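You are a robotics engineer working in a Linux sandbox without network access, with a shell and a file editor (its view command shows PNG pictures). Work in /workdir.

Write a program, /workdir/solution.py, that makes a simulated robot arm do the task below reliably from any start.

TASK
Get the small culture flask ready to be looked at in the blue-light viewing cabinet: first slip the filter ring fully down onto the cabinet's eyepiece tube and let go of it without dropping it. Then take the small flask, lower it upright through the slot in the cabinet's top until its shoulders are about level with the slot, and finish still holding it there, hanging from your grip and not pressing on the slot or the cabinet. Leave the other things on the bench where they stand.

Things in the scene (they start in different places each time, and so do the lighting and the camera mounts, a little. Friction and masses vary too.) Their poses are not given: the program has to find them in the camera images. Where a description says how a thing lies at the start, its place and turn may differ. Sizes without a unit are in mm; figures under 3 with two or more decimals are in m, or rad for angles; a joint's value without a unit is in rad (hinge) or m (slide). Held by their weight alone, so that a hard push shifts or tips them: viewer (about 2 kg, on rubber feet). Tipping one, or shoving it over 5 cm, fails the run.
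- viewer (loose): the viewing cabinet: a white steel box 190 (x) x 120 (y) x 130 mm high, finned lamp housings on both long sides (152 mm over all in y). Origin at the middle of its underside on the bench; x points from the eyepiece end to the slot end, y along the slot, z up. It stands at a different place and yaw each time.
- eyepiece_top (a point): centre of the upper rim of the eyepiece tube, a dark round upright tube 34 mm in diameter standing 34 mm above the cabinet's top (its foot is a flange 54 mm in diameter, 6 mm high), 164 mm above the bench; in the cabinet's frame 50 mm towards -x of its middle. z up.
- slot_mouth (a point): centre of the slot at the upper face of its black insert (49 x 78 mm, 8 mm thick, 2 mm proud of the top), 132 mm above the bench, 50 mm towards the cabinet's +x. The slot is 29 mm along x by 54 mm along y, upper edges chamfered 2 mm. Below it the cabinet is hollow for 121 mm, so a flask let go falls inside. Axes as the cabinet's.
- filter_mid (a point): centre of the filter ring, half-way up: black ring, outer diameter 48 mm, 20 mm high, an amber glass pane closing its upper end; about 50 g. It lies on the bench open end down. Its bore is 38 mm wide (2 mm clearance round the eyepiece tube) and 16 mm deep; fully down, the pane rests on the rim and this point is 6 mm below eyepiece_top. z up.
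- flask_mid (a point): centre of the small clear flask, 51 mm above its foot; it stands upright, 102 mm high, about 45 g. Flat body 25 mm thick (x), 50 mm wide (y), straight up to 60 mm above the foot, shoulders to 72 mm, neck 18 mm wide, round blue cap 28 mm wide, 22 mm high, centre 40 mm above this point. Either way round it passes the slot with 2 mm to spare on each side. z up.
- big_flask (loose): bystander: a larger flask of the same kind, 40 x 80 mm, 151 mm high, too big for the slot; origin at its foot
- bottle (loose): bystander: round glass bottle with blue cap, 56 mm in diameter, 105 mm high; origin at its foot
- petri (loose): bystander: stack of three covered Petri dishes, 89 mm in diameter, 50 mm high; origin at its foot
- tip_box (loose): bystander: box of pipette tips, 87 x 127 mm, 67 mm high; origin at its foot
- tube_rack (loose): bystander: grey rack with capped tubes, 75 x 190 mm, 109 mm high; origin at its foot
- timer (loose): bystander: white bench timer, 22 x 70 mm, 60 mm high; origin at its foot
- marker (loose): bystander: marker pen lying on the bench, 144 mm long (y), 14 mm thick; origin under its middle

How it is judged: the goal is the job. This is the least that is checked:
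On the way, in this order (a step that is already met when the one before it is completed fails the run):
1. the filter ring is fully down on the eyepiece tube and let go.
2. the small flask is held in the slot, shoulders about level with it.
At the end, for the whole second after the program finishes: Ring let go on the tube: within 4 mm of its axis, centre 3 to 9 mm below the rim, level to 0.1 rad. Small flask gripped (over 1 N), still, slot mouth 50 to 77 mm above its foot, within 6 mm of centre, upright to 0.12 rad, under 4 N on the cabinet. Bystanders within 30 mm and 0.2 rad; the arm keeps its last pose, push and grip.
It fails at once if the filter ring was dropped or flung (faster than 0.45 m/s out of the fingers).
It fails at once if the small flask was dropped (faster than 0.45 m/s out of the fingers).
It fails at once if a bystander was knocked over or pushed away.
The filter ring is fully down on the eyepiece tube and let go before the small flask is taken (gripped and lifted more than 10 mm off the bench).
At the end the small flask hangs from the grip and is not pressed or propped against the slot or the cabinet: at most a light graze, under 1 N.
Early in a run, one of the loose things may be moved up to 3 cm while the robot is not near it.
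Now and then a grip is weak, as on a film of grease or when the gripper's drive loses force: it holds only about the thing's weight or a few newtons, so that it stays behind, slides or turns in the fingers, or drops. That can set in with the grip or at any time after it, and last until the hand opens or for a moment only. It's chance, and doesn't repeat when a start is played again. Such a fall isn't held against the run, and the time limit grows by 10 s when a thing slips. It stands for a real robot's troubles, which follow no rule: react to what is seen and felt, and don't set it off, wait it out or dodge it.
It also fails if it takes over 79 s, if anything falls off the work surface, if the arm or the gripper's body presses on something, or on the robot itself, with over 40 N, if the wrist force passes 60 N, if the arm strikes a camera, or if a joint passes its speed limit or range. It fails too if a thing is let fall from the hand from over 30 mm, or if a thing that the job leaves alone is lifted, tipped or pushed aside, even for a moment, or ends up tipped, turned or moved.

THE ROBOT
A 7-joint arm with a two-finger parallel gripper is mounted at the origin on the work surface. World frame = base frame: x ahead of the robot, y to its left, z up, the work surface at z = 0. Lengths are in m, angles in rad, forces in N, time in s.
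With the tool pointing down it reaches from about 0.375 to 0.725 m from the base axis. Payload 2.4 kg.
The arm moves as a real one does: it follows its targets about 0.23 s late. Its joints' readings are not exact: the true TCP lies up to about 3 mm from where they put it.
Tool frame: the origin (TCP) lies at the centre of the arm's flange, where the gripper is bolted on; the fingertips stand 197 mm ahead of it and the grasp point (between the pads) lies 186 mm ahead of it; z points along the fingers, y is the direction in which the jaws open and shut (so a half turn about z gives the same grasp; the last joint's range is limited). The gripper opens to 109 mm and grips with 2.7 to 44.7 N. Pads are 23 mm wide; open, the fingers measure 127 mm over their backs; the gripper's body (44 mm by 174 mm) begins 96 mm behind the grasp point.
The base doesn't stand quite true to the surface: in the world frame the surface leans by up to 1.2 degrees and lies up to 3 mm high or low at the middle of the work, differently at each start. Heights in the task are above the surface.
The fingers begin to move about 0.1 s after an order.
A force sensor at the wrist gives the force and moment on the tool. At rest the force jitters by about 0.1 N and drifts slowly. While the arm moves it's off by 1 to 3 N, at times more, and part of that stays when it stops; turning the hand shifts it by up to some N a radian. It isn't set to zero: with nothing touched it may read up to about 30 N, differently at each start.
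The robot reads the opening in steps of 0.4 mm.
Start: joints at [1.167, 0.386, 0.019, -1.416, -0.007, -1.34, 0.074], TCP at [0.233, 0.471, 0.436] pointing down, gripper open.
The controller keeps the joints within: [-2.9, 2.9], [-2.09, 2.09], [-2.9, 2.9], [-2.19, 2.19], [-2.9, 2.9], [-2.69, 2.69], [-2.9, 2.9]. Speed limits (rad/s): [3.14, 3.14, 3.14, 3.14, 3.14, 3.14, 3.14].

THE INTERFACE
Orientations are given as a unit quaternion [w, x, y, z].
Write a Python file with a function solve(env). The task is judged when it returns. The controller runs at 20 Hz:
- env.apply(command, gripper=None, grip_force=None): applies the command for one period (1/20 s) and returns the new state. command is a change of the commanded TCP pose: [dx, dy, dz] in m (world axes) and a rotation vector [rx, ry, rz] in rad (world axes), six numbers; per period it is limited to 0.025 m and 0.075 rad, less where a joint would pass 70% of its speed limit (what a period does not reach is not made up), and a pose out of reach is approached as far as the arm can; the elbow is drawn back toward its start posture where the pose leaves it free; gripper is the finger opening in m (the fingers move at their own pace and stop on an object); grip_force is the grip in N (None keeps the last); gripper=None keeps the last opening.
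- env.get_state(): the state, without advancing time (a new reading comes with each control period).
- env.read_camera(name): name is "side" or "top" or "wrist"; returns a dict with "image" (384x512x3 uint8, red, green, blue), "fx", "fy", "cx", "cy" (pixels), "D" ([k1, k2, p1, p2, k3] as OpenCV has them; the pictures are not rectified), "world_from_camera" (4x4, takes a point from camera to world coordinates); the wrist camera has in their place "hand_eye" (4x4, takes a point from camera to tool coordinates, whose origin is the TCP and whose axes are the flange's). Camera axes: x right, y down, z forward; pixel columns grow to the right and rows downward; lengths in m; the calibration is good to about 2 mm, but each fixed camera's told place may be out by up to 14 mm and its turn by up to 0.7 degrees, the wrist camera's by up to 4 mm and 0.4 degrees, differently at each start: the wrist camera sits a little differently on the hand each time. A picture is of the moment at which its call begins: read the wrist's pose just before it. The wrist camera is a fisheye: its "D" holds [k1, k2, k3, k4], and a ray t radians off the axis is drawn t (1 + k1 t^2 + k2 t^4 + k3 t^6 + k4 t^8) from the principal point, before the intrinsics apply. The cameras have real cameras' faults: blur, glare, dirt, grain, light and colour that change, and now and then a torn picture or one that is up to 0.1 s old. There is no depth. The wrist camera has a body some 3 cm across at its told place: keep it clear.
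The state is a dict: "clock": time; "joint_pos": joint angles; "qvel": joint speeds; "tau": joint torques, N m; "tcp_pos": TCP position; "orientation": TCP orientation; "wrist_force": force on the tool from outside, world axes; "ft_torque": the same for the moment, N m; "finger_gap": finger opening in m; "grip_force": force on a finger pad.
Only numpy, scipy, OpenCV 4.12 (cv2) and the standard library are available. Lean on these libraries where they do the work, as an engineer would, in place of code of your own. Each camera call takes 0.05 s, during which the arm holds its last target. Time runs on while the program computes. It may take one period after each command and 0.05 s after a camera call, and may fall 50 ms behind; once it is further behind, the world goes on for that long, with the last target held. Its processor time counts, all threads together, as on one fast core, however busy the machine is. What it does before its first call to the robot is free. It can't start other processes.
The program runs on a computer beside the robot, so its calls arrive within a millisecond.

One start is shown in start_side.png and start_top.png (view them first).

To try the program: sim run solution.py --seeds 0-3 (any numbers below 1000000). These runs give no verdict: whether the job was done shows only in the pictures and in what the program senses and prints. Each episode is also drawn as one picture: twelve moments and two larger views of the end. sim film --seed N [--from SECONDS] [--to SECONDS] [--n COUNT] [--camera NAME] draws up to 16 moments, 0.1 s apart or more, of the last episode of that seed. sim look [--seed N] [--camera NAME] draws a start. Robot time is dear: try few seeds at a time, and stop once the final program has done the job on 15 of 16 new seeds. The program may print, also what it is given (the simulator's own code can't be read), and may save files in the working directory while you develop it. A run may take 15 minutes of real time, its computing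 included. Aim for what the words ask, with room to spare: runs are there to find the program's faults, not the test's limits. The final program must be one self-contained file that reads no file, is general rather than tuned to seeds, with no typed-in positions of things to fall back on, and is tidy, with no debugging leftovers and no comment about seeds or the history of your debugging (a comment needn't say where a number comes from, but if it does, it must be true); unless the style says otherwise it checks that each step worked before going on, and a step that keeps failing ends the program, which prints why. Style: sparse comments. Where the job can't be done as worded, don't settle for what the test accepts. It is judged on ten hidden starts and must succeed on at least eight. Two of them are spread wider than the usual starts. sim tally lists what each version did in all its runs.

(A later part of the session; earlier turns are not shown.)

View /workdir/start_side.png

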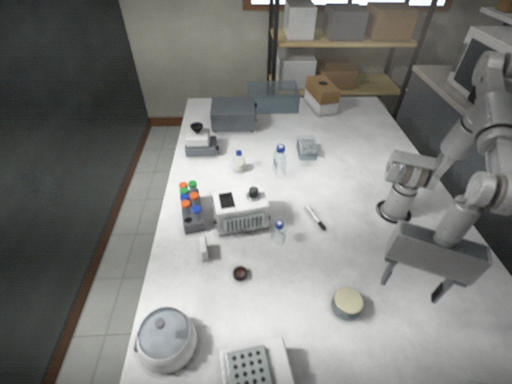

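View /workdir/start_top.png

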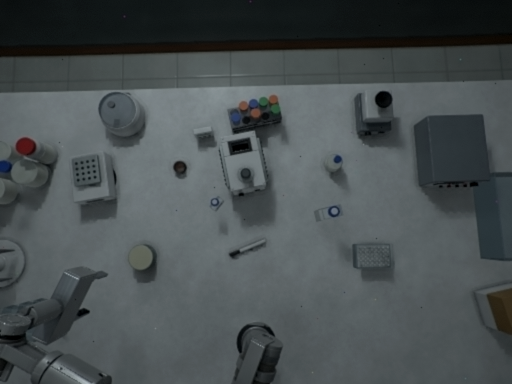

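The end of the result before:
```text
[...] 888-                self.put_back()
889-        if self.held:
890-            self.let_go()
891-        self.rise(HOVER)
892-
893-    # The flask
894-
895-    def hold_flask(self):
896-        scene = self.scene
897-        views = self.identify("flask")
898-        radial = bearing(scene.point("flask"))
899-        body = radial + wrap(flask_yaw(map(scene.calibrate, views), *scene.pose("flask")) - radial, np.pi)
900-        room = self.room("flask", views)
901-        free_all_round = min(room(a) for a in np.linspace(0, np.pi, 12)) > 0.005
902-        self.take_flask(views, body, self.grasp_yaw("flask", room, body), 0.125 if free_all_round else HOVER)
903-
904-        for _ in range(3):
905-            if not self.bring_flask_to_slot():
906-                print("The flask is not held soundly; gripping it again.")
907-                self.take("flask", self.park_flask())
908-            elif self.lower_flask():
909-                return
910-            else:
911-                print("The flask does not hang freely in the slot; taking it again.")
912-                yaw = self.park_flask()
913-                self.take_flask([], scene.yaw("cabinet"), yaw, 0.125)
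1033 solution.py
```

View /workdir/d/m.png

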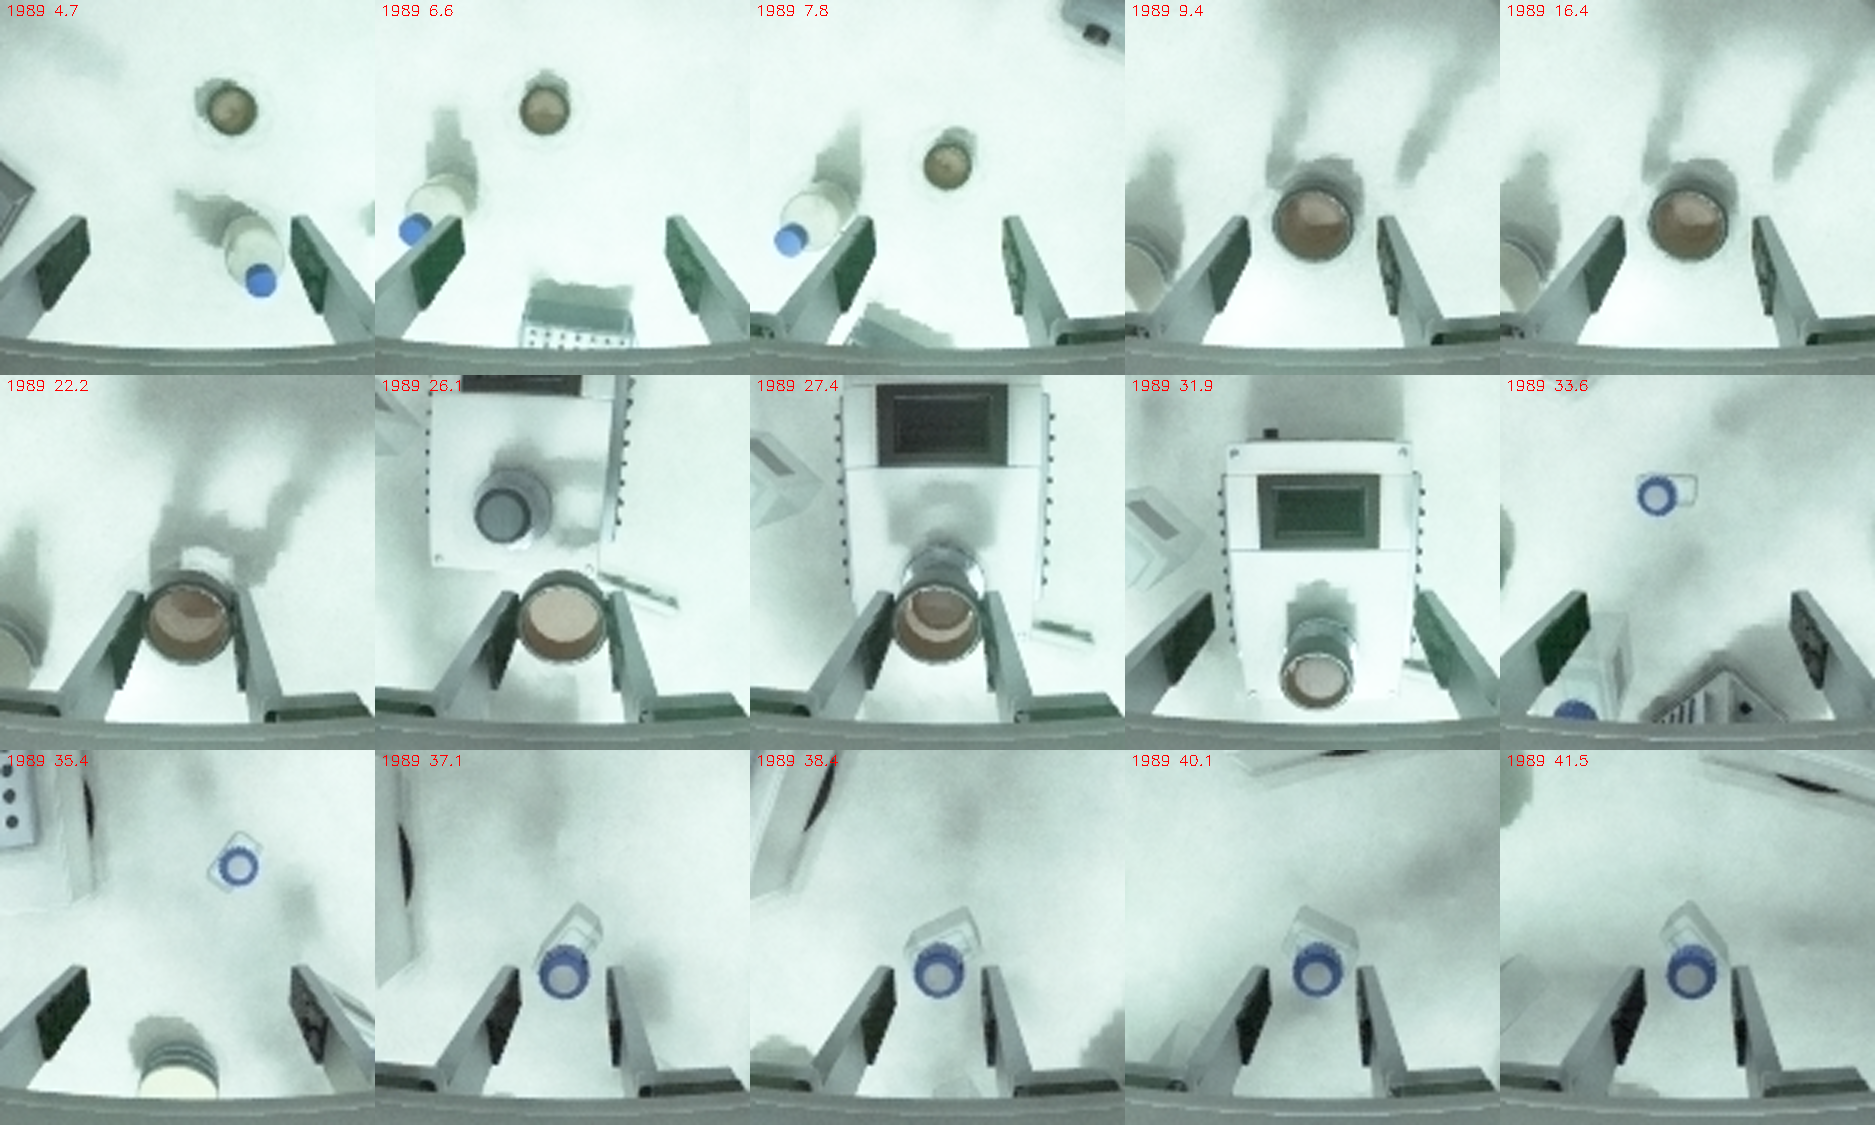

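```bash
cd /workdir && cat work.py | sed -n 1,480p
```

```bash
cd /workdir && sed -n 480,1100p work.py; cat dev.py show.py; ls d | head -80
```

```text
"""Puts the filter ring on the cabinet's eyepiece, then holds the small flask in the cabinet's slot."""
from contextlib import suppress

import cv2
import numpy as np
from scipy.optimize import least_squares
from scipy.spatial.transform import Rotation as Rot

cv2.setNumThreads(1)

DT = 0.05
GRASP, TIP, BODY = 0.186, 0.197, 0.090
RING_R, RING_H, BORE_DEPTH = 0.024, 0.020, 0.016
TUBE_R, TUBE_TOP, TUBE_TO_SLOT, SLOT_TOP, CABINET_TOP = 0.017, 0.164, 0.100, 0.132, 0.130
CAP_R, CAP_LOW, CAP_TOP, SHOULDERS = 0.014, 0.080, 0.102, 0.066
DISC_R = 0.0085  # the white centre of the flask's cap
CLEAR = 0.185  # above the cabinet and the things around it
HOVER = CLEAR + TIP - GRASP
REACH = (0.37, 0.71)
BENCH = ((0.22, 0.82), (-0.54, 0.54))
CELL = 0.002
GRIP_FORCE, WEAK_GRIP = 25.0, 19.0
UP = np.array([0.0, 0.0, 1.0])
DOWN = np.diag([1.0, -1.0, -1.0])


class Setback(Exception):
    """A step did not work; the stage it belongs to may be tried again."""


class Slipped(Setback):
    """The fingers are losing, or have lost, what they held."""


def turn(yaw):
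    c, s = np.cos(yaw), np.sin(yaw)
    return np.array([[c, -s, 0], [s, c, 0], [0, 0, 1]])


def wrap(angle, period=2 * np.pi):
    return (angle + period / 2) % period - period / 2


def heading(R):
    return bearing(R[:, 0])


def bearing(p):
    return np.arctan2(p[1], p[0])


def to_local(T, points):
    return (points - T[:3, 3]) @ T[:3, :3]


def to_world(T, points):
    return points @ T[:3, :3].T + T[:3, 3]


def tool_pose(state):
    T = np.eye(4)
    T[:3, :3] = Rot.from_quat(np.roll(state["orientation"], -1)).as_matrix()
    T[:3, 3] = state["tcp_pos"]
    return T


def box_points(low, high, n=5):
    return np.stack(np.meshgrid(*[np.linspace(a, b, n) for a, b in zip(low, high)]), -1).reshape(-1, 3)


def around(xy, reach):
    return [(a - reach, a + reach) for a in xy[:2]]


def cells(area, z):
    x, y = np.meshgrid(*[np.arange(a, b - CELL / 2, CELL) for a, b in area], indexing="ij")
    return np.stack([x, y, np.full_like(x, z)], -1)


# ---------------------------------------------------------------- pictures

class View:
    """A picture with its camera model; `tool` is the hand's pose if it is from the wrist camera."""

    def __init__(self, shot, image, tool=None, gap=None):
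        self.rgb = image.astype(np.float32)
        self.log = np.log(self.rgb + 10)
        self.f = np.array([shot["fx"], shot["fy"]])
        self.c = np.array([shot["cx"], shot["cy"]])
        self.D = np.asarray(shot["D"])
        self.tool = tool
        self.mount = shot["world_from_camera" if tool is None else "hand_eye"]
        self.pose = self.mount if tool is None else tool @ self.mount
        self.free = np.full(image.shape[:2], 255, np.uint8)
        if tool is not None:
            self.mask_hand(gap / 2)

    def mask_hand(self, half):
        edge = self.project(np.linspace((0.023, -0.09, 0.079), (0.023, 0.09, 0.079), 15), self.mount)
        h, w = self.free.shape
        cv2.fillPoly(self.free, [np.r_[edge, [(w, h), (0, h)]].round().astype(np.int32)], 0)
        for s in (-1, 1):
            self.mask(to_world(self.tool, box_points((-0.012, s * half, BODY), (0.012, s * (half + 0.009), TIP))))
            self.mask(to_world(self.tool, box_points((-0.02, s * half, 0.07), (0.02, s * (half + 0.04), 0.093))))

    def mask(self, points, free=None):
        hull = cv2.convexHull(self.project(points).round().astype(np.int32))
        return cv2.fillConvexPoly(self.free if free is None else free, hull, 0)

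    def project(self, points, pose=None):
        p = to_local(self.pose if pose is None else pose, points)
        r, z, k = np.hypot(p[..., 0], p[..., 1]) + 1e-9, p[..., 2], self.D
        if self.tool is None:
            r2 = (r / z) ** 2
            scale = (1 + r2 * (k[0] + r2 * (k[1] + r2 * k[4]))) / z
        else:
            t = np.arctan2(r, z)
            t2 = t * t
            scale = t * (1 + t2 * (k[0] + t2 * (k[1] + t2 * (k[2] + t2 * k[3])))) / r
        return p[..., :2] * scale[..., None] * self.f + self.c

    def visible(self, px):
        x, y = np.moveaxis(px.astype(np.float32), -1, 0)
        return cv2.remap(self.free, x, y, cv2.INTER_NEAREST).reshape(x.shape) > 0

    def plan(self, area, z):
        """The log picture redrawn on the level plane at height z, and where the hand does not hide it."""
        px = self.project(cells(area, z))
        return sample(self.log, px), self.visible(px)


def sample(image, px):
    return cv2.remap(image, px.astype(np.float32), None, cv2.INTER_LINEAR, borderMode=cv2.BORDER_REPLICATE)


# ---------------------------------------------------------------- search by templates
# Each finder gives its candidates, best first, as (score, xy, yaw); `floor` is the height the thing stands on.

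def grid(reach):
    n = round(reach / CELL)
    return np.mgrid[-n:n + 1, -n:n + 1] * CELL


def match(image, template, faint):
    """Normalised correlation, faded out where the contrast is below `faint`."""
    t = cv2.GaussianBlur(template.astype(np.float32), (0, 0), 1.0)
    t -= t.mean()
    t /= np.sqrt((t * t).sum() * t.size)
    spread = cv2.blur(image * image, t.shape) - cv2.blur(image, t.shape) ** 2
    return cv2.filter2D(image, -1, t) / np.sqrt(np.maximum(spread, 0) + faint ** 2)


def peaks(score, area, count=1, yaw=0.0):
    score, found = score.copy(), []
    for _ in range(count):
        _, best, _, (j, i) = cv2.minMaxLoc(score)
        found.append((best, np.array([area[0][0] + i * CELL, area[1][0] + j * CELL]), yaw))
        cv2.circle(score, (j, i), 15, -1, -1)
    return found


def ranked(candidates):
    return sorted(candidates, key=lambda c: -c[0])


def find_ring(view, area, floor=0.0):
    plan, free = view.plan(area, floor + RING_H)
    r = np.hypot(*grid(0.036))
    dark = match(plan[..., 1], 0.2 * (r < 0.018) - (r < RING_R), 0.1)
    amber = match(plan[..., 0] - plan[..., 2], r < 0.02, 0.03)
    return peaks((0.6 * dark + 0.4 * amber) * free, area, 3)


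def find_flask(view, area, floor=0.0):
    plan, free = view.plan(area, floor + CAP_TOP - 0.002)
    r = np.hypot(*grid(0.024))
    disc, cap = r <= 0.009, r < CAP_R
    dark = match(plan[..., 0], 1.3 * disc - cap, 0.03)
    blue = match(plan[..., 2] - plan[..., 0], cap - 0.4 * disc, 0.03)
    return peaks(0.5 * (dark + blue) * free, area, 3)


FINDERS = {"ring": find_ring, "flask": find_flask}


def insert_score(plan, yaw):
    x, y = grid(0.05)
    c, s = np.cos(yaw), np.sin(yaw)
    return match(plan[..., 1], -1.0 * ((abs(c * x + s * y) < 0.0245) & (abs(c * y - s * x) < 0.039)), 0.1)


def find_insert(view, area, floor, yaw):
    plan, free = view.plan(area, floor + SLOT_TOP)
    return ranked(peaks(insert_score(plan, a) * free, area, 1, a)[0] for a in yaw + np.radians(np.arange(-20, 21, 5)))


def find_cabinet(view, area):
    """A dark insert with a dark tube at the right distance from it."""
    plan = view.plan(area, SLOT_TOP)[0]
    tube = match(view.plan(area, TUBE_TOP)[0][..., 1], -1.0 * (np.hypot(*grid(0.03)) < TUBE_R), 0.1)
    tube = cv2.dilate(tube, np.ones((5, 5)))
    found = []
    for yaw in np.radians(np.arange(-90, 90, 10)):
        insert = insert_score(plan, yaw)
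        for a in (yaw, wrap(yaw + np.pi)):
            shift = TUBE_TO_SLOT / CELL * np.array([np.sin(a), np.cos(a)])
            found += peaks((insert + cv2.warpAffine(tube, np.c_[np.eye(2), shift], tube.shape[::-1])) / 2, area, 1, a)
    return ranked(found)


def disc_kernel(diameter):
    n = round(diameter / CELL) | 1
    return cv2.getStructuringElement(cv2.MORPH_ELLIPSE, (n, n))


def caps_at(views, area, z, width):
    """Points of coloured caps about `width` across or more, on which successive views agree at height z."""
    maps = []
    for view in views:
        plan, free = view.plan(area, z)
        tint = plan - plan.mean(2, keepdims=True)
        tint = np.linalg.norm(tint - np.median(tint[free], axis=0), axis=2)
        maps.append((cv2.morphologyEx(np.uint8((tint > 0.13) & free), cv2.MORPH_CLOSE, disc_kernel(0.03)) > 0, free))
    taken = 0
    for (a, free_a), (b, free_b) in zip(maps, maps[1:]):
        taken |= cv2.morphologyEx(np.uint8((a | ~free_a) & (b | ~free_b) & (a | b)), cv2.MORPH_OPEN, disc_kernel(width))
    moved_since = maps[-1][0] & cv2.dilate(taken, disc_kernel(0.05))
    return cells(area, z)[(taken | moved_since) > 0]


# ---------------------------------------------------------------- measurement by edges

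def circle(radius, n=40):
    a = np.arange(n) * 2 * np.pi / n
    out = np.c_[np.cos(a), np.sin(a), np.zeros(n)]
    return radius * out, out


def rectangle(half_x, half_y):
    long = [((s * half_x, u * half_y, 0), (s, 0, 0)) for s in (-1, 1) for u in np.linspace(-0.88, 0.88, 18)]
    short = [((u * half_x, s * half_y, 0), (0, s, 0)) for s in (-1, 1) for u in np.linspace(-0.8, 0.8, 12)]
    return np.array(long + short).transpose(1, 0, 2)


# Upright prisms: outline with its normals, height, the colour mix in which the prism is darker than its
# surroundings, and the tracked points of its top face.
SHAPES = {
    "ring": (circle(RING_R), RING_H, (0, 1, 0), np.zeros((1, 3))),
    "tube": (circle(TUBE_R), 0.028, (0, 1, 0), np.zeros((1, 3))),
    "disc": (circle(DISC_R), 0.0, (-1, 0, 0), np.zeros((1, 3))),
    "insert": (rectangle(0.0245, 0.039), 0.002, (0, 1, 0), np.array([(0, -0.035, 0), (0, 0.035, 0)])),
}
# Centres of those top faces in their things' frames; the cabinet's frame here lies under the slot.
TOPS = {
    "ring": np.array([0, 0, RING_H]),
    "tube": np.array([-TUBE_TO_SLOT, 0, TUBE_TOP]),
    "disc": np.array([0, 0, CAP_TOP]),
    "insert": np.array([0, 0, SLOT_TOP]),
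}
MAIN_PART = {"ring": "ring", "flask": "disc", "cabinet": "insert"}


def fit_outline(view, name, top, R):
    """Slides the shape's silhouette onto the picture's edges; gives its tracked points' pixels, or None."""
    (points, outs), height, mix, marks = SHAPES[name]
    upper = top + points @ R.T
    px, lower, centre = view.project(upper), view.project(upper - height * R[:, 2]), view.project(top)
    along = view.project(upper + 1e-3 * np.cross(R[:, 2], outs @ R.T)) - px
    normal = along[:, ::-1] * (-1, 1) / np.linalg.norm(along, axis=1)[:, None]
    normal *= np.sign(((px - centre) * normal).sum(1))[:, None]
    wall = ((lower - px) * normal).sum(1)
    if name == "ring":
        # Its glossy wall may look like the bench, so either of the wall's edges may be the one that shows.
        rim, foot = (wall < 0.6) | (wall > 2.5), wall > 2.5
        px, normal = np.r_[px[rim], lower[foot]], np.r_[normal[rim], normal[foot]]
    else:
        px = np.where(wall[:, None] > 0, lower, px)
    spin = np.array([[0, 1], [-1, 0]]) * (len(marks) > 1)

    # Unknowns: shift (2), rotation, and the swelling of the outline that blur and exposure cause.
    A = np.c_[normal, ((px - centre) @ spin * normal).sum(1), np.ones(len(px))]
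    x, prior = np.zeros(4), np.tile(0.5 * np.eye(4)[2:], (4, 1))
    for reach in (3.5, 2.0, 1.5):
        steps = np.arange(-reach - 0.5, reach + 0.6, 0.25)
        start = px + x[:2] + x[2] * (px - centre) @ spin + x[3] * normal
        profile = sample(view.rgb, start[:, None] + steps[:, None] * normal[:, None]) @ mix
        rise = profile[:, 4:] - profile[:, :-4]
        peak = np.maximum(rise - 0.6 * rise.max(1)[:, None], 0) + 1e-9
        offset = A @ x + peak @ steps[2:-2] / peak.sum(1)
        usable = view.visible(start) & view.visible(start + 1.5 * normal) & (rise.max(1) > 8)
        if usable.sum() < 0.35 * len(points):
            return None
        J, b = np.r_[A[usable], prior], np.r_[offset[usable], np.zeros(len(prior))]
        x = least_squares(lambda x: J @ x - b, x, jac=lambda x: J.copy(), loss="cauchy", f_scale=0.3).x
    good = usable & (abs(A @ x - offset) < 0.5)
    if good.sum() < max(0.35 * len(points), 0.5 * usable.sum()) or abs(x[3]) > 1.0:
        return None
    if np.linalg.svd(A[good][:, [0, 1, 3]], compute_uv=False)[-1] < 1.5:
        return None
    marks = view.project(top + marks @ R.T)
    return marks + x[:2] + x[2] * (marks - centre) @ spin


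def has_white_centre(view, top):
    """Tells a flask's cap from the all-blue caps of bottles and tubes."""
    blue = view.log[..., 2] - view.log[..., 0]
    centre, rim = (sample(blue, view.project(top + circle(r)[0])[None]).mean() for r in (0.003, 0.0115))
    return centre < rim


def flask_edges():
    u = np.linspace(-0.85, 0.85, 14)[:, None]
    lines = []
    for s in (-1, 1):
        for z in (0.001, 0.060):
            lines.append((s * 0.0125, 0, z) + u * (0, 0.025, 0))
            lines.append((0, s * 0.025, z) + u * (0.0125, 0, 0))
        for t in (-1, 1):
            lines.append((s * 0.0125, t * 0.025, 0.03) + u * (0, 0, 0.03))
    return np.array(lines)


def edge_evidence(view, foot, R, yaws):
    """For each yaw, how well the edges of the flask's clear body lie along contrast in the picture."""
    lines = flask_edges()
    px = view.project(foot + np.array([lines @ (R @ turn(a)).T for a in yaws]))
    along = px[:, :, -1] - px[:, :, 0]
    length = np.linalg.norm(along, axis=-1)
    normal = along[..., ::-1] * (-1, 1) / (length[..., None] + 1e-9)
    cap = circle(CAP_R + 0.003)[0]
    free = view.mask(foot + np.r_[cap + CAP_LOW * UP, cap + CAP_TOP * UP] @ R.T, view.free.copy())
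    free = cv2.GaussianBlur(cv2.erode(free, np.ones((3, 3))) / np.float32(255), (0, 0), 0.7)
    steps = np.arange(-1.5, 1.6, 0.5)
    taps = px[..., None, :] + steps[:, None] * normal[:, :, None, None]
    profile = sample(view.rgb.mean(2), taps.reshape(len(yaws), -1, 2)).reshape(taps.shape[:-1])
    weight = sample(free, px.reshape(len(yaws), -1, 2)).reshape(px.shape[:-1])
    rise = (np.tanh((profile[..., 2:] - profile[..., :-2]) / 12) * weight[..., None]).mean(2)
    return (np.sqrt(rise ** 2 @ np.hanning(len(steps))[1:-1]) * length).sum(1)


def flask_yaw(views, foot, R):
    best, views = 0.0, list(views)
    for span, step in ((90, 3), (6, 0.25)):
        yaws = best + np.radians(np.arange(-span, span + step, step))
        best = yaws[np.argmax(sum(edge_evidence(v, foot, R, yaws) for v in views))]
    return heading(R) + best


def has_swung(view, top, R):
    """Has the held flask clearly swung about the jaws' axis? `top` and R are in the tool's frame."""
    evidence = []
    for pitch in np.radians(np.arange(-6, 7)):
        swung = Rot.from_euler("y", pitch).as_matrix()
        foot = GRASP * UP + swung @ (top + (CAP_TOP - GRASP) * UP)
        evidence.append(edge_evidence(view, to_world(view.tool, foot), view.tool[:3, :3] @ swung @ R, [0.0])[0])
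    log('pitch', np.round(evidence))
    return max(evidence) > 1.15 * max(evidence[5:8])


class Scene:
    """Joint estimate of the wrist camera's mount, the bench plane and the things seen on it.

    x holds the mount's error (6), the bench's height and slopes (3), then x, y, height above the bench and yaw
    for each place at which a thing has been seen; `index` points to each thing's latest place.
    """

    PRIOR = np.r_[0.0025, 0.0025, 0.004, [0.004] * 3, 0.004, 0.010, 0.010]

    def __init__(self):
        self.x = np.zeros(9)
        self.floors = []
        self.index = {}
        self.sightings = []
        self.touches = []

    def put(self, thing, xy, yaw=0.0, floor=0.0):
        self.index[thing] = len(self.x)
        self.x = np.r_[self.x, xy[:2], floor, yaw]
        self.floors.append(floor)

    @staticmethod
    def mount(view, x):
        T = view.mount.copy()
        T[:3, :3] = cv2.Rodrigues(x[3:6])[0] @ T[:3, :3]
        T[:3, 3] += x[:3]
        return T

    def calibrate(self, view):
        view.pose = view.tool @ self.mount(view, self.x)
        return view

    def lean(self, x=None):
        x = self.x if x is None else x
        return cv2.Rodrigues(np.array([x[8], -x[7], 0]))[0]

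    def height(self, xy, x=None):
        x = self.x if x is None else x
        return x[6] + x[7] * (xy[0] - 0.55) + x[8] * xy[1]

    def place(self, i, x):
        return np.r_[x[i:i + 2], self.height(x[i:i + 2], x) + x[i + 2]], self.lean(x) @ turn(x[i + 3])

    def pose(self, thing):
        return self.place(self.index[thing], self.x)

    def yaw(self, thing):
        return self.x[self.index[thing] + 3]

    def floor(self, thing):
        return self.floors[(self.index[thing] - 9) // 4]

    def point(self, thing, local=np.zeros(3)):
        p, R = self.pose(thing)
        return p + local @ R.T

    def measure(self, view, thing, part):
        """Adds a sighting of the part, if it is seen about where it is expected."""
        marks = TOPS[part] + SHAPES[part][3]
        p, R = self.pose(thing)
        px = fit_outline(self.calibrate(view), part, p + R @ TOPS[part], R)
        if px is None or abs(px - view.project(p + marks @ R.T)).max() > 2.5:
            return False
        if part == "disc" and not has_white_centre(view, p + R @ TOPS[part]):
            return False
        self.sightings.append((view, self.index[thing], marks, px))
        self.adjust()
        return True

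    def track(self, view, thing):
        """Measures the thing, searching around its last known place if it is no longer there."""
        if self.measure(view, thing, MAIN_PART[thing]):
            return True
        p, before = self.point(thing), self.index[thing]
        if thing == "cabinet":
            score, xy, yaw = find_insert(view, around(p, 0.11), p[2], self.yaw(thing))[0]
        else:
            score, xy, yaw = FINDERS[thing](view, around(p, 0.07), p[2])[0]
        log('search', thing, round(score, 2), xy, xy - p[:2])
        if score > 0.55 and np.linalg.norm(xy - p[:2]) < 0.07:
            self.put(thing, xy, yaw, self.floor(thing))
            if self.measure(view, thing, MAIN_PART[thing]):
                return True
        self.index[thing] = before
        log('not seen', thing)
        return False

    def touch(self, point):
        """Adds a point at which the fingertips have touched the bench."""
        self.touches.append(point)
        self.adjust()

    def misfits(self, x):
        places = {i: self.place(i, x) for i in {s[1] for s in self.sightings}}
        mount = self.mount(self.sightings[0][0], x)
        return [(view.project(places[i][0] + marks @ places[i][1].T, view.tool @ mount) - px).ravel()
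                for view, i, marks, px in self.sightings]

    def adjust(self):
        """Fits everything to the sightings and touches, dropping sightings that disagree with the rest."""
        x0 = self.x.copy()
        x0[:9], x0[11::4] = 0, self.floors
        sigma = np.r_[self.PRIOR, np.tile([0.05, 0.05, 0.0005, 1.0], len(self.floors))]

        def residuals(x):
            heights = np.array([self.height(p, x) - p[2] for p in self.touches])
            return np.r_[np.concatenate(self.misfits(x)) / 0.2, heights / 0.0004, (x - x0) / sigma]

        while True:
            self.x = least_squares(residuals, self.x, loss="soft_l1", f_scale=1.5, x_scale=0.003, ftol=1e-3,
                                   max_nfev=10).x
            errors = [abs(m).max() for m in self.misfits(self.x)]
            if max(errors) < 0.6 or len(errors) < 4:
                return
            log('dropped', np.argmax(errors), len(errors), max(errors))
            del self.sightings[np.argmax(errors)]


# ---------------------------------------------------------------- the arm

class Arm:
```

```text
class Arm:
    """Moves the grasp point; p and R keep count of the commanded pose."""

    def __init__(self, env):
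        self.env = env
        self.state = env.get_state()
        self.held_gap, self.least_grip = None, 0.0
        self.p, self.R = self.at(), self.tool[:3, :3]

    @property
    def tool(self):
        return tool_pose(self.state)

    def at(self, local=GRASP * UP):
        return to_world(self.tool, local)

    def resync(self, share):
        """Corrects the count by the pose read at rest, as part of a command may not have been carried out."""
        miss = Rot.from_matrix(self.tool[:3, :3] @ self.R.T).as_rotvec()
        self.p = self.p + share * (self.at() - self.p)
        self.R = Rot.from_rotvec(share * miss).as_matrix() @ self.R

    def step(self, p=None, R=None, **grip):
        p, R = self.p if p is None else p, self.R if R is None else R
        shift = p - self.p - GRASP * (R - self.R)[:, 2]
        self.state = self.env.apply(np.r_[shift, Rot.from_matrix(R @ self.R.T).as_rotvec()], **grip)
        self.p, self.R = p, R
        if self.held_gap and self.state["finger_gap"] < self.held_gap - 0.006:
            self.held_gap = None
            raise Slipped("it slipped out of the fingers")
        if self.state["grip_force"] < self.least_grip:
            raise Slipped("the grip has lost its force")

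    def move(self, p, R=None, speed=0.35, settle=True, **grip):
        """Moves on an arc about the base, turning the hand the way that keeps the last joint in its range."""
        R0 = self.R
        start, end = (np.array([np.hypot(*q[:2]), bearing(q), q[2]]) for q in (self.p, p))
        swing = Rot.from_matrix((R0 if R is None else R) @ R0.T).as_rotvec()
        if abs(wrap(heading(R0) - start[1]) + swing[2] + start[1] - end[1]) > np.pi:
            swing *= 1 - 2 * np.pi / np.linalg.norm(swing)
        distance = np.linalg.norm((end - start) * (1, max(start[0], end[0]), 1))
        cruise = max(distance / speed, np.linalg.norm(swing) / 1.35, 0.1)
        pace = np.convolve(np.ones(int(np.ceil(cruise / DT))), np.hanning(12 if self.held_gap else 8)[1:-1])
        for u in np.cumsum(pace) / pace.sum():
            r, a, z = start + u * (end - start)
            self.step(turn(a) @ (r, 0, z), Rot.from_rotvec(u * swing).as_matrix() @ R0, **grip)
        if settle:
            self.settle()
            self.resync(1.0 if np.linalg.norm(self.at() - self.p) > 0.002 else 0.5)

    def rise(self, z, speed=0.25):
        if z > self.p[2]:
            self.move(np.r_[self.p[:2], z], speed=speed, settle=False)

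    def settle(self):
        for n in range(25):
            before = self.tool
            self.step()
            change = abs(self.tool - before)
            if n > 2 and change[:3, 3].max() < 0.00025 and change[:3, :3].max() < 0.001:
                return

    def wrench(self, periods=0):
        """Force and moment at the wrist: as last read, or averaged while holding still."""
        readings = []
        for _ in range(periods):
            self.step()
            readings.append(self.wrench())
        return np.mean(readings, axis=0) if periods else np.r_[self.state["wrist_force"], self.state["ft_torque"]]

    def align(self, target, local=GRASP * UP):
        """Trims out the joints' friction until the tool's point `local` rests on the target."""
        close = 0
        for _ in range(30):
            error = target - self.at(local)
            close = close + 1 if np.linalg.norm(error) < 0.0004 else 0
            if close > 2:
                return
            self.step(self.p + 0.12 * error)
        if np.linalg.norm(error) > 0.003:
            raise Setback("the arm could not get there")

    def lower(self, target, axis, speed, touching, local=GRASP * UP):
        """Lowers the tool's point `local` along the axis onto the target; stops and gives True on a touch."""
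        lead = self.p - self.at(local)
        left = max((self.at(local) - target) @ axis, 0)
        for _ in range(int(left / speed / DT) + 20):
            error = self.at(local) - target
            if touching(self.wrench()):
                self.step(self.p + axis * ((self.at(local) + lead - self.p) @ axis + 0.0005))
                return True
            if error @ axis < 0.0005:
                break
            drop = min(speed * DT, left)
            left -= drop
            self.step(self.p - drop * axis - 0.08 * (error - (error @ axis) * axis))
        return False

    def pushed_up(self, limit):
        """A test for `lower`: has the upward force grown by the limit since now?"""
        zero = self.wrench(3)[2]
        return lambda wrench: wrench[2] - zero > limit

    def fingers(self, gap):
        self.held_gap, still = None, 0
        for n in range(40):
            before = self.state["finger_gap"]
            self.step(gripper=gap, grip_force=GRIP_FORCE)
            still = still + 1 if n > 2 and abs(self.state["finger_gap"] - before) < 0.0002 else 0
            if still > 2:
                break
        return self.state["finger_gap"]

    def look(self, camera="wrist"):
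        """The median of three pictures, which removes a torn or stale one."""
        shots = [self.env.read_camera(camera)]
        self.state = self.env.get_state()
        shots += [self.env.read_camera(camera) for _ in range(2)]
        a, b, c = (s["image"] for s in shots)
        image = np.maximum(np.minimum(a, b), np.minimum(np.maximum(a, b), c))
        if camera != "wrist":
            return View(shots[0], image)
        return View(shots[0], image, self.tool, self.state["finger_gap"])


def clearance(points, centre, yaw, half_x, half_y):
    """Distance on the bench's plane from a turned rectangle to the nearest of the points."""
    local = abs((points - centre) @ turn(yaw))[:, :2] - (half_x, half_y)
    return (np.linalg.norm(np.maximum(local, 0), axis=1) + np.minimum(local.max(1), 0)).min(initial=1.0)


# ---------------------------------------------------------------- the job

# Height of the grasp point above the thing's foot, opening on the way in, and the gap when it is held.
GRASPS = {"ring": (0.017, 0.068, 2 * RING_R), "flask": (0.091, 0.046, 2 * CAP_R)}
MAX_SLIDE = 0.004
CARRY = CLEAR + GRASPS["flask"][0]
LEDGE = np.array([-0.048, 0, CABINET_TOP])  # the flat of the cabinet's top between the insert and the tube


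class Job:
    def __init__(self, env):
        self.arm, self.scene = Arm(env), Scene()
        self.guesses = {}
        self.ring_turn = 0.0
        self.held = self.taken_at = self.top = self.twist = None

    @property
    def axis(self):
        return self.scene.lean()[:, 2]

    def hand(self, yaw):
        return self.scene.lean() @ turn(yaw) @ DOWN

    def rise(self, z, speed=0.25):
        self.arm.rise(self.scene.height(self.arm.p) + z, speed)

    def look_from(self, near, offset, z, yaw, **options):
        xy = near[:2] + turn(yaw)[:2, :2] @ offset
        xy *= np.clip(np.hypot(*xy), *REACH) / np.hypot(*xy)
        self.arm.move(np.r_[xy, z + self.scene.height(xy)], self.hand(yaw), **options)
        return self.scene.calibrate(self.arm.look())

    # Finding things

    def survey(self):
        for _ in range(3):
            top = self.arm.look("top")
            score, xy, yaw = find_cabinet(top, BENCH)[0]
            if score > 0.55:
                self.scene.put("cabinet", xy, yaw)
                self.guesses = {thing: finder(top, BENCH) for thing, finder in FINDERS.items()}
                return
        raise Setback("the cabinet was not found")

    def search_again(self, thing):
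        p = self.arm.p
        views = [self.look_from(p, (-0.08, 0), HOVER + 0.05, bearing(p), gripper=0.109), self.arm.look("top")]
        self.guesses[thing] = ranked(c for view in views for c in FINDERS[thing](view, BENCH))[:3]
        log('guesses', self.guesses[thing])

    def identify(self, thing):
        """Looks from two sides at the places where the thing may be, until it is recognised; gives the views."""
        for score, xy, _ in self.guesses[thing]:
            if score < 0.45:
                break
            self.scene.put(thing, xy)
            side = 1 if self.arm.p[1] > xy[1] else -1
            views, seen = [], False
            for s in (side, -side):
                views.append(self.look_from(xy, (-0.055, 0.03 * s), HOVER, bearing(xy) - 0.5 * s, gripper=0.109))
                seen |= self.scene.track(views[-1], thing)
                xy = self.scene.point(thing)
            if seen:
                return views
        raise Setback(f"the {thing} was not found standing upright")

    # Taking and setting down

    def room(self, thing, views):
        """A function giving, for a turn of the hand, its least distance from the neighbours when it grasps."""
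        z, opening, _ = GRASPS[thing]
        centre = self.scene.point(thing)
        area = around(centre, 0.16)
        low, tall = caps_at(views, area, centre[2] + 0.097, 0.012), caps_at(views, area, centre[2] + 0.147, 0.026)
        low, tall = (c[np.linalg.norm((c - centre)[:, :2], axis=1) > 0.04] for c in (low, tall))
        cabinet = self.scene.point("cabinet", box_points((-0.15, -0.076, 0), (0.05, 0.076, 0), 21)[::21])

        def room(yaw):
            fingers, body = (centre, yaw, 0.012, opening / 2 + 0.012), (centre, yaw, 0.022, 0.087)
            gaps = [clearance(cabinet, *fingers), clearance(low, *fingers) - 0.012, clearance(tall, *fingers) - 0.02]
            if z + GRASP - BODY < TUBE_TOP:
                gaps += [clearance(cabinet, *body), clearance(tall, *body), max(clearance(low, *body), 0) + 0.008]
            return min(gaps)

        return room

    def grasp_yaw(self, thing, room, preferred):
        yaws = preferred + np.radians(np.arange(-90, 90, 7.5))
        yaw = max(yaws, key=lambda a: min(room(a), 0.025) - 0.003 * abs(a - preferred))
        log('room', round(room(yaw), 3), round(yaw, 2), round(preferred, 2))
        if room(yaw) < -0.015:
            raise Setback(f"there is no room for the hand at the {thing}")
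        radial = bearing(self.scene.point(thing))
        return yaw if abs(yaw - radial) < 2.0 else radial + wrap(yaw - radial, np.pi)

    def grasp(self, thing, yaw):
        """From above the thing: looks once more and closes the fingers on it; gives that view."""
        arm, scene = self.arm, self.scene
        z, opening, width = GRASPS[thing]
        above = scene.point(thing, (z + 0.031) * UP)
        arm.move(above, self.hand(yaw), speed=0.25, gripper=opening)
        view = arm.look()
        if not scene.track(view, thing):
            raise Setback(f"the {thing} is not seen below the hand")
        if np.linalg.norm((scene.point(thing, (z + 0.031) * UP) - above)[:2]) > 0.007:
            raise Setback(f"the {thing} has moved")
        if thing == "ring":
            self.feel_bench()
        elif arm.lower(scene.point(thing, z * UP), self.axis, 0.045, arm.pushed_up(4)):
            raise Setback("the fingers met something on the way down to the flask")
        arm.align(scene.point(thing, z * UP))
        gap = arm.fingers(0.0)
        log('gap', gap, arm.state['grip_force'])
        if abs(gap - width) > 0.003:
            arm.fingers(opening)
            raise Setback(f"the fingers missed the {thing}")
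        self.held, self.taken_at, arm.held_gap = thing, arm.tool, gap
        self.top = self.grasped_top()
        return view

    def feel_bench(self):
        """Touches the bench on either side of the ring, since pictures give its height only roughly."""
        arm, axis, tips = self.arm, self.axis, TIP * UP
        foot, touching = self.scene.point("ring"), arm.pushed_up(2.5)
        if not arm.lower(foot + 0.011 * axis, axis, 0.06, touching, tips):
            if not arm.lower(foot - 0.012 * axis, axis, 0.012, touching, tips):
                raise Setback("the fingers did not reach the bench beside the ring")
        touched = arm.at(tips)
        log('bench', (touched - foot) * 1e3)
        if (touched - foot) @ axis > 0.012:
            self.ring_turn = np.pi / 2 - self.ring_turn
            raise Setback("the fingers met something on the way down to the ring")
        arm.move(arm.p + 0.006 * axis, settle=False)
        self.scene.touch(touched)

    def take(self, thing, yaw):
        """Grasps the thing and lifts it a little, until the grip is sound; gives the last view before the grasp."""
        arm = self.arm
        for _ in range(3):
            view = self.grasp(thing, yaw)
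            arm.least_grip = WEAK_GRIP
            with suppress(Slipped):
                arm.move(arm.p + 0.018 * self.axis, speed=0.08)
                if self.grip_is_sound(arm.look()):
                    arm.least_grip = 0.0
                    return view
            arm.least_grip = 0.0
            print(f"The grip on the {thing} is weak; gripping it again.")
            with suppress(Slipped):
                if arm.held_gap:
                    arm.move(arm.at())
                    arm.lower(to_world(self.taken_at, GRASP * UP), self.axis, 0.02, arm.pushed_up(2))
            self.let_go()
        raise Setback(f"the grip on the {thing} stays weak")

    def grasped_top(self):
        """Where the top of the held part was in the tool's frame once the jaws had centred it."""
        return to_local(self.taken_at, self.scene.point(self.held, TOPS[MAIN_PART[self.held]])) * (1, 0, 1)

    def slide(self, view):
        """Measures the held thing across the jaws and along the fingers; gives how far it has slid out."""
        self.scene.calibrate(view)
        first = self.grasped_top()
        for shift in (0, 0.009, -0.009, 0.018):
            guess = to_world(view.tool, self.top + shift * UP)
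            px = fit_outline(view, MAIN_PART[self.held], guess, view.tool[:3, :3] @ DOWN)
            if px is not None:
                x = first[0]
                fit = least_squares(lambda yz: view.project(to_world(view.tool, np.r_[x, yz])) - px[0], first[1:])
                self.top = np.r_[x, fit.x]
                break
        log('grip', px is not None and shift, first * 1e3, (self.top - first) * 1e3, round(self.arm.state['grip_force'], 1))
        return self.top[2] - first[2]

    def grip_is_sound(self, view):
        return abs(self.slide(view)) < MAX_SLIDE and self.arm.state["grip_force"] > WEAK_GRIP

    def bring(self, local, target, yaw, speed):
        self.arm.move(target - self.hand(yaw) @ (local - GRASP * UP), self.hand(yaw), speed)

    def let_go(self):
        self.arm.fingers(GRASPS[self.held][1])
        self.held = None

    def set_down(self, spot):
        """Stands the held thing on what is below it; `spot` is the grasp point if it has not slid."""
        slid = max(self.top[2] - self.grasped_top()[2], 0)
        self.arm.move(spot + (slid + 0.007) * self.axis, speed=0.12)
        self.arm.lower(spot + (slid - 0.004) * self.axis, self.axis, 0.015, self.arm.pushed_up(1.5))
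        self.let_go()

    def put_back(self):
        spot = to_world(self.taken_at, GRASP * UP)
< truncated lines 325-335 >
...p.linalg.norm(scene.point("ring") - scene.point("cabinet")) < 0.3
        if near_cabinet and not sum(scene.track(view, "cabinet") for view in views):
            scene.track(self.look_from(scene.point("cabinet"), (-0.07, 0), HOVER, scene.yaw("cabinet")), "cabinet")
        first = self.grasp_yaw("ring", self.room("ring", views), scene.yaw("cabinet") + self.ring_turn)
        arm.move(scene.point("ring", HOVER * UP), self.hand(first), gripper=GRASPS["ring"][1])
        views.append(arm.look())
        scene.track(views[-1], "ring")
        if near_cabinet:
            scene.track(views[-1], "cabinet")
        yaw = self.grasp_yaw("ring", self.room("ring", views), first)
        if abs(yaw - first) > 0.01:
            arm.move(scene.point("ring", HOVER * UP), self.hand(yaw), settle=False)
        self.take("ring", yaw)

    def fit_ring(self):
        arm, scene = self.arm, self.scene
        self.take_ring()
        self.rise(HOVER + 0.008)
        view = self.look_from(scene.point("cabinet", TOPS["tube"]), (-0.07, 0), HOVER + 0.008, scene.yaw("cabinet"),
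                              speed=0.3)
        scene.put("cabinet", scene.point("cabinet"), scene.yaw("cabinet"))
        if not scene.track(view, "cabinet"):
            raise Setback("the cabinet was not recognised")
        scene.measure(view, "cabinet", "tube")
        self.slide(view)
        self.bring(self.top + RING_H * UP, scene.point("cabinet", TOPS["tube"] + 0.009 * UP), scene.yaw("cabinet"), 0.2)
        view = arm.look()
        scene.track(view, "cabinet")
        self.slide(view)
        self.push_ring_on()
        self.let_go()
        if not self.ring_is_on():
            raise Setback("the ring is not seen on the tube")

    def push_ring_on(self):
        arm, axis, mouth = self.arm, self.axis, self.top + RING_H * UP
        for dx, dy in ((0, 0), (1, 0), (-1, 0), (0, 1), (0, -1), (0, 0)):
            rim = self.scene.point("cabinet", TOPS["tube"] + 0.0025 * np.array([dx, dy, 0]))
            arm.align(rim + 0.007 * axis, mouth)
            arm.lower(rim - (BORE_DEPTH + 0.006) * axis, axis, 0.017, arm.pushed_up(3), mouth)
            depth = (rim - arm.at(mouth)) @ axis
            log('ring depth', (rim - arm.at(mouth)) * 1e3)
            if depth > BORE_DEPTH / 2:
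                return
            arm.move(arm.p + (depth + 0.007) * axis, speed=0.05)
        raise Setback("the ring does not go onto the tube")

    def ring_is_on(self):
        scene = self.scene
        self.rise(HOVER, 0.12)
        view = self.look_from(scene.point("cabinet"), (-0.045, 0), HOVER, scene.yaw("cabinet"), gripper=0.109)
        scene.track(view, "cabinet")
        seat = scene.point("cabinet", TOPS["tube"] - BORE_DEPTH * UP)
        score, xy, _ = find_ring(scene.calibrate(view), around(seat, 0.06), seat[2])[0]
        log('on tube', round(score, 2), (xy - seat[:2]) * 1e3, scene.x[:9] * 1e3)
        return score > 0.5 and np.linalg.norm(xy - seat[:2]) < 0.007

    def ring_stage(self):
        for tries_left in (2, 1, 0):
            try:
                return self.fit_ring()
            except Setback as why:
                if not tries_left:
                    raise
                print(f"Trying the ring again: {why}.")
            from_tube = self.arm.p - self.scene.point("cabinet", TOPS["tube"])
            self.clear_hand()
            if np.linalg.norm(from_tube[:2]) < 0.07 and self.ring_is_on():
                return None
            self.search_again("ring")

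    def clear_hand(self):
        if self.arm.held_gap:
            with suppress(Slipped):
                self.put_back()
        if self.held:
            self.let_go()
        self.rise(HOVER)

    # The flask

    def hold_flask(self):
        scene = self.scene
        views = self.identify("flask")
        radial = bearing(scene.point("flask"))
        body = radial + wrap(flask_yaw(map(scene.calibrate, views), *scene.pose("flask")) - radial, np.pi)
        room = self.room("flask", views)
        free_all_round = min(room(a) for a in np.linspace(0, np.pi, 12)) > 0.005
        self.take_flask(views, body, self.grasp_yaw("flask", room, body), 0.125 if free_all_round else HOVER)

        for _ in range(3):
            if not self.bring_flask_to_slot():
                print("The flask is not held soundly; gripping it again.")
                self.take("flask", self.park_flask())
            elif self.lower_flask():
                return
            else:
                print("The flask does not hang freely in the slot; taking it again.")
                yaw = self.park_flask()
                self.take_flask([], scene.yaw("cabinet"), yaw, 0.125)
        raise Setback("the flask could not be hung in the slot")

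    def take_flask(self, views, body, yaw, z):
        """Views the flask from several sides at height z to learn its turn, then takes it."""
        arm, scene = self.arm, self.scene
        side, opening = np.sign(wrap(heading(arm.R) - body)) or 1, GRASPS["flask"][1]
        if arm.p[2] > scene.point("flask", z * UP)[2] + 0.01:
            arm.move(scene.point("flask", HOVER * UP), self.hand(body + 0.9 * side), settle=False, gripper=opening)
        else:
            arm.move(scene.point("flask", z * UP), settle=False, gripper=opening)
        for a in (0.9, 0.45, -0.45, -0.9):
            arm.move(scene.point("flask", z * UP), self.hand(body + side * a), speed=0.25)
            views.append(arm.look())
            scene.track(views[-1], "flask")
        if z == HOVER:
            arm.move(scene.point("flask", z * UP), self.hand(yaw), settle=False)
        views.append(self.take("flask", yaw))
        log('first body', np.degrees(body), [round(float(np.degrees(flask_yaw([scene.calibrate(v)], *scene.pose("flask")))), 1) for v in views])
        body = flask_yaw(map(scene.calibrate, views), *scene.pose("flask"))
        log('body', np.degrees(body))
        self.dbg = (views, scene.pose("flask"), body)
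        self.twist = wrap(heading(self.taken_at) - body, np.pi)

    def slot_yaw(self):
        return self.scene.yaw("cabinet") + self.twist

    def look_past_flask(self, after_carry=False):
        """Measures the slot with the flask in hand; tells whether the flask still sits well in the fingers."""
        view, upright = self.arm.look(), DOWN @ turn(-self.twist)
        sound = self.grip_is_sound(view) and not (after_carry and has_swung(view, self.top, upright))
        outline = box_points((-0.015, -0.027, -CAP_TOP), (0.015, 0.027, 0), 2)
        view.mask(to_world(view.tool, self.top + outline @ upright.T))
        if after_carry:
            self.scene.track(view, "cabinet")
        else:
            self.scene.measure(view, "cabinet", "insert")
        return sound

    def bring_flask_to_slot(self):
        arm, scene = self.arm, self.scene
        if not scene.floor("flask"):
            self.rise(CARRY)
            arm.move(scene.point("cabinet", LEDGE * (1, 1, 0) + CARRY * UP), self.hand(self.slot_yaw()), 0.3)
            if not self.look_past_flask(after_carry=True):
                return False
            arm.move(scene.point("cabinet", (CARRY - 0.015) * UP), speed=0.2, settle=False)
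        self.bring(self.flask_point(0), scene.point("cabinet", (SLOT_TOP + 0.009) * UP), self.slot_yaw(), 0.15)
        return self.look_past_flask()

    def park_flask(self):
        """Stands the flask on the cabinet's top, next to the slot; gives the hand's turn."""
        arm, scene = self.arm, self.scene
        spot = scene.point("cabinet", LEDGE + GRASPS["flask"][0] * UP)
        over = spot + (0.015 + max(self.top[2] - self.grasped_top()[2], 0)) * self.axis
        if np.linalg.norm((arm.p - spot)[:2]) > 0.01:
            arm.move(arm.p + self.axis * ((over - arm.p) @ self.axis), speed=0.08, settle=False)
            arm.move(over, self.hand(self.slot_yaw()), 0.1, settle=False)
        self.set_down(spot)
        scene.put("flask", arm.at(self.top + CAP_TOP * UP), floor=CABINET_TOP)
        return heading(arm.R)

    def flask_point(self, height):
        """The point of the held flask's axis at a height above its foot, in the tool's frame."""
        # The jaws centre the cap, while the foot is taken to stay where it stood.
        foot = np.r_[to_local(self.taken_at, self.scene.point("flask"))[:2], self.top[2] + CAP_TOP]
        return foot + (self.top - foot) * height / CAP_TOP

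    def lower_flask(self):
        """Lowers the flask to its shoulders, backing away from any wall it touches; tells whether it hangs free."""
        arm, axis, yaw = self.arm, self.axis, self.slot_yaw()
        mouth = centre = self.scene.point("cabinet", TOPS["insert"])
        zero = arm.wrench(5)
        arm.align(mouth + 0.007 * axis, self.flask_point(0))
        offsets = [self.hand(yaw) @ (0.002 * x, 0.002 * y, 0) for x, y in ((0, 1), (0, -1), (1, 0), (-1, 0))]

        def side_force(wrench):
            # The moment shows a side force far more finely than the force reading does.
            return np.cross(axis, (wrench - zero)[3:]) / ((arm.tool[:3, 3] - mouth) @ axis)

        def touching(wrench):
            return np.linalg.norm(side_force(wrench)) > 0.6 or wrench[2] - zero[2] > 3

        entered = False
        for _ in range(12):
            depth, speed, pause = (SHOULDERS, 0.04, 12) if entered else (0.008, 0.017, 1)
            touched = arm.lower(mouth, axis, speed, touching, self.flask_point(depth))
            if not touched:
                arm.wrench(pause)
            wrench = arm.wrench(0 if touched else 3)
            side, load = side_force(wrench), wrench - zero
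            push = np.linalg.norm(side)
            log('lower', touched, (arm.at(self.flask_point(depth)) - mouth) * 1e3, side, round(load[2], 2), round(load[5], 3))
            if touched and push < 0.25 * load[2]:
                # Standing on the rim: the moment then points to the edge of the foot that bears.
                if entered or not offsets:
                    return False
                mouth = centre + offsets.pop(int(np.argmin(offsets @ side)))
                arm.move(arm.p + 0.004 * axis, settle=False)
                arm.align(mouth + 0.004 * axis, self.flask_point(0))
            elif touched or push > 0.2:
                mouth = mouth + 0.001 * side / push
                yaw += 0.015 * np.clip(load[5] / (0.025 * push), -1, 1)
                arm.move(arm.p + 0.001 * (side / push + axis * touched), self.hand(yaw))
            else:
                before = self.top[2]
                if not -MAX_SLIDE < self.slide(arm.look()) < 2 * MAX_SLIDE:
                    return False
                if abs(self.top[2] - before) < 0.0015:
                    if entered:
                        self.fin = (mouth, axis, self.flask_point(0), yaw)
                        return True
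                    entered = True
        return False

    def flask_stage(self):
        for tries_left in (2, 1, 0):
            try:
                return self.hold_flask()
            except Setback as why:
                if not tries_left or self.arm.held_gap:
                    raise
                print(f"Trying the flask again: {why}.")
            self.clear_hand()
            self.search_again("flask")


def log(*a):
    print('%.1f' % ENV.get_state()['clock'], *a)


def solve(env):
    global ENV
    ENV = env
    job = Job(env)
    try:
        job.survey()
        job.ring_stage()
        job.flask_stage()
        log('done')
    except Setback as why:
        print(f"Stopped: {why}.")
    return job
import numpy as np, pickle, glob, traceback, os
np.set_printoptions(precision=3,suppress=True,linewidth=200)
G={'__name__':'sol'}
exec(compile(open('/workdir/work.py').read(),'solution.py','exec'),G)
class Rec:
    def __init__(s,env): s.env=env; s.log=[]; s.shots=[]
    def apply(s,c,**k):
        st=s.env.apply(c,**k); s.log.append((dict(st),np.array(c),k)); return st
    def get_state(s): return s.env.get_state()
    def read_camera(s,n):
        st=s.env.get_state(); c=s.env.read_camera(n); s.shots.append(dict(c,s=dict(st),name=n)); return c
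def gauge(job):
    """true centring error: walls of the slot by touch"""
    arm=job.arm; mouth,axis,local,yaw=job.fin
    R=job.scene.pose('cabinet')[1]; W=G['to_world']; Rot=G['Rot']
    arm.move(arm.p+0.016*axis,speed=.05); arm.align(mouth-.05*axis,local)
    p0=arm.p; mid=local-.046*G['UP']; z=arm.wrench(6); R0=arm.R
    def probe(fn,test,read):
        hit=[]
        for sg in (1,-1):
            for n in range(90):
                fn(sg)
                if test(sg,arm.wrench()-z): break
            hit.append(read())
        return hit
    for k in (0,1):
        hit=probe(lambda sg:arm.step(arm.p+sg*R[:,k]*0.00025),lambda sg,w:-sg*np.cross(axis,w[3:])@R[:,k]>0.1,lambda:(arm.at(mid)-mouth)@R[:,k]*1e3)
        print('GAUGE axis',k,np.round(hit,2),'centre %.2f play %.2f'%(np.mean(hit),hit[0]-hit[1]))
        mouth=mouth+R[:,k]*np.mean(hit)*1e-3; p0=p0+R[:,k]*np.mean(hit)*1e-3; arm.move(p0); arm.align(mouth-.05*axis,local)
    hit=probe(lambda sg:arm.step(None,Rot.from_rotvec(axis*sg*0.007).as_matrix()@arm.R),lambda sg,w:-sg*w[5]>0.035,lambda:np.degrees(G['wrap'](G['heading'](arm.tool)-yaw)))
    arm.move(arm.p,R0)
    print('GAUGE yaw',np.round(hit,2),'centre %.2f'%np.mean(hit)); job.truth=job.dbg[2]-np.radians(np.mean(hit))
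def solve(env):
    r=Rec(env); job=None
    try:
        job=G['solve'](r)
        if os.path.exists('/workdir/GAUGE') and hasattr(job,'fin') and job.arm.state['clock']<58 and job.arm.state['grip_force']>20: gauge(job)
    except Exception: print(traceback.format_exc())
    k='%d'%(abs(r.shots[0]['world_from_camera'][0,3])*1e7%1e4); print('REC',k)
    dbg=None
    if hasattr(job,'dbg'): dbg=([dict(v.__dict__,rgb=v.rgb.astype('uint8'),log=None) for v in job.dbg[0]],job.dbg[1],getattr(job,'truth',None))
    sh=[dict(r.shots[i+1],image=np.median([c['image'] for c in r.shots[i:i+3]],0).astype('uint8')) for i in range(0,len(r.shots)-2,3)]
    pickle.dump((sh[:70],r.log,dbg),open(f'/workdir/d/r{k}.pkl','wb'))
import pickle,cv2,numpy as np,sys
tiles=[]
for a in sys.argv[1:]:
    k,*sl=a.split(':')
    sh,log,dbg=pickle.load(open(f'd/r{k}.pkl','rb'))
    w=[c for c in sh if c['name']=='wrist']
    if sl: w=w[int(sl[0]):int(sl[1])]
    for c in w:
        im=cv2.resize(c['image'][130:255,185:310,::-1],None,fx=3,fy=3,interpolation=cv2.INTER_CUBIC)
        cv2.putText(im,'%s %.1f'%(k,c['s']['clock']),(5,15),0,.5,(0,0,255)); tiles.append(im)
tiles+=[tiles[0]*0]*(-len(tiles)%5)
cv2.imwrite('d/m.png',np.vstack([np.hstack(tiles[i:i+5]) for i in range(0,len(tiles),5)]))
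lock0
lock1
lock2
lock3
m.png
m2.png
o.txt
p0.pkl
q0.pkl
r0.pkl
r1.pkl
r1212.pkl
r1989.pkl
r2.pkl
r2601.pkl
r2806.pkl
r3025.pkl
r3472.pkl
r3905.pkl
r441.pkl
r4734.pkl
r4749.pkl
r4990.pkl
r5087.pkl
r6273.pkl
r6501.pkl
r6733.pkl
r6808.pkl
r6811.pkl
r6961.pkl
r7197.pkl
r8074.pkl
r8360.pkl
r8674.pkl
r9179.pkl
r9453.pkl
side.png
top.png
wrist.png
```

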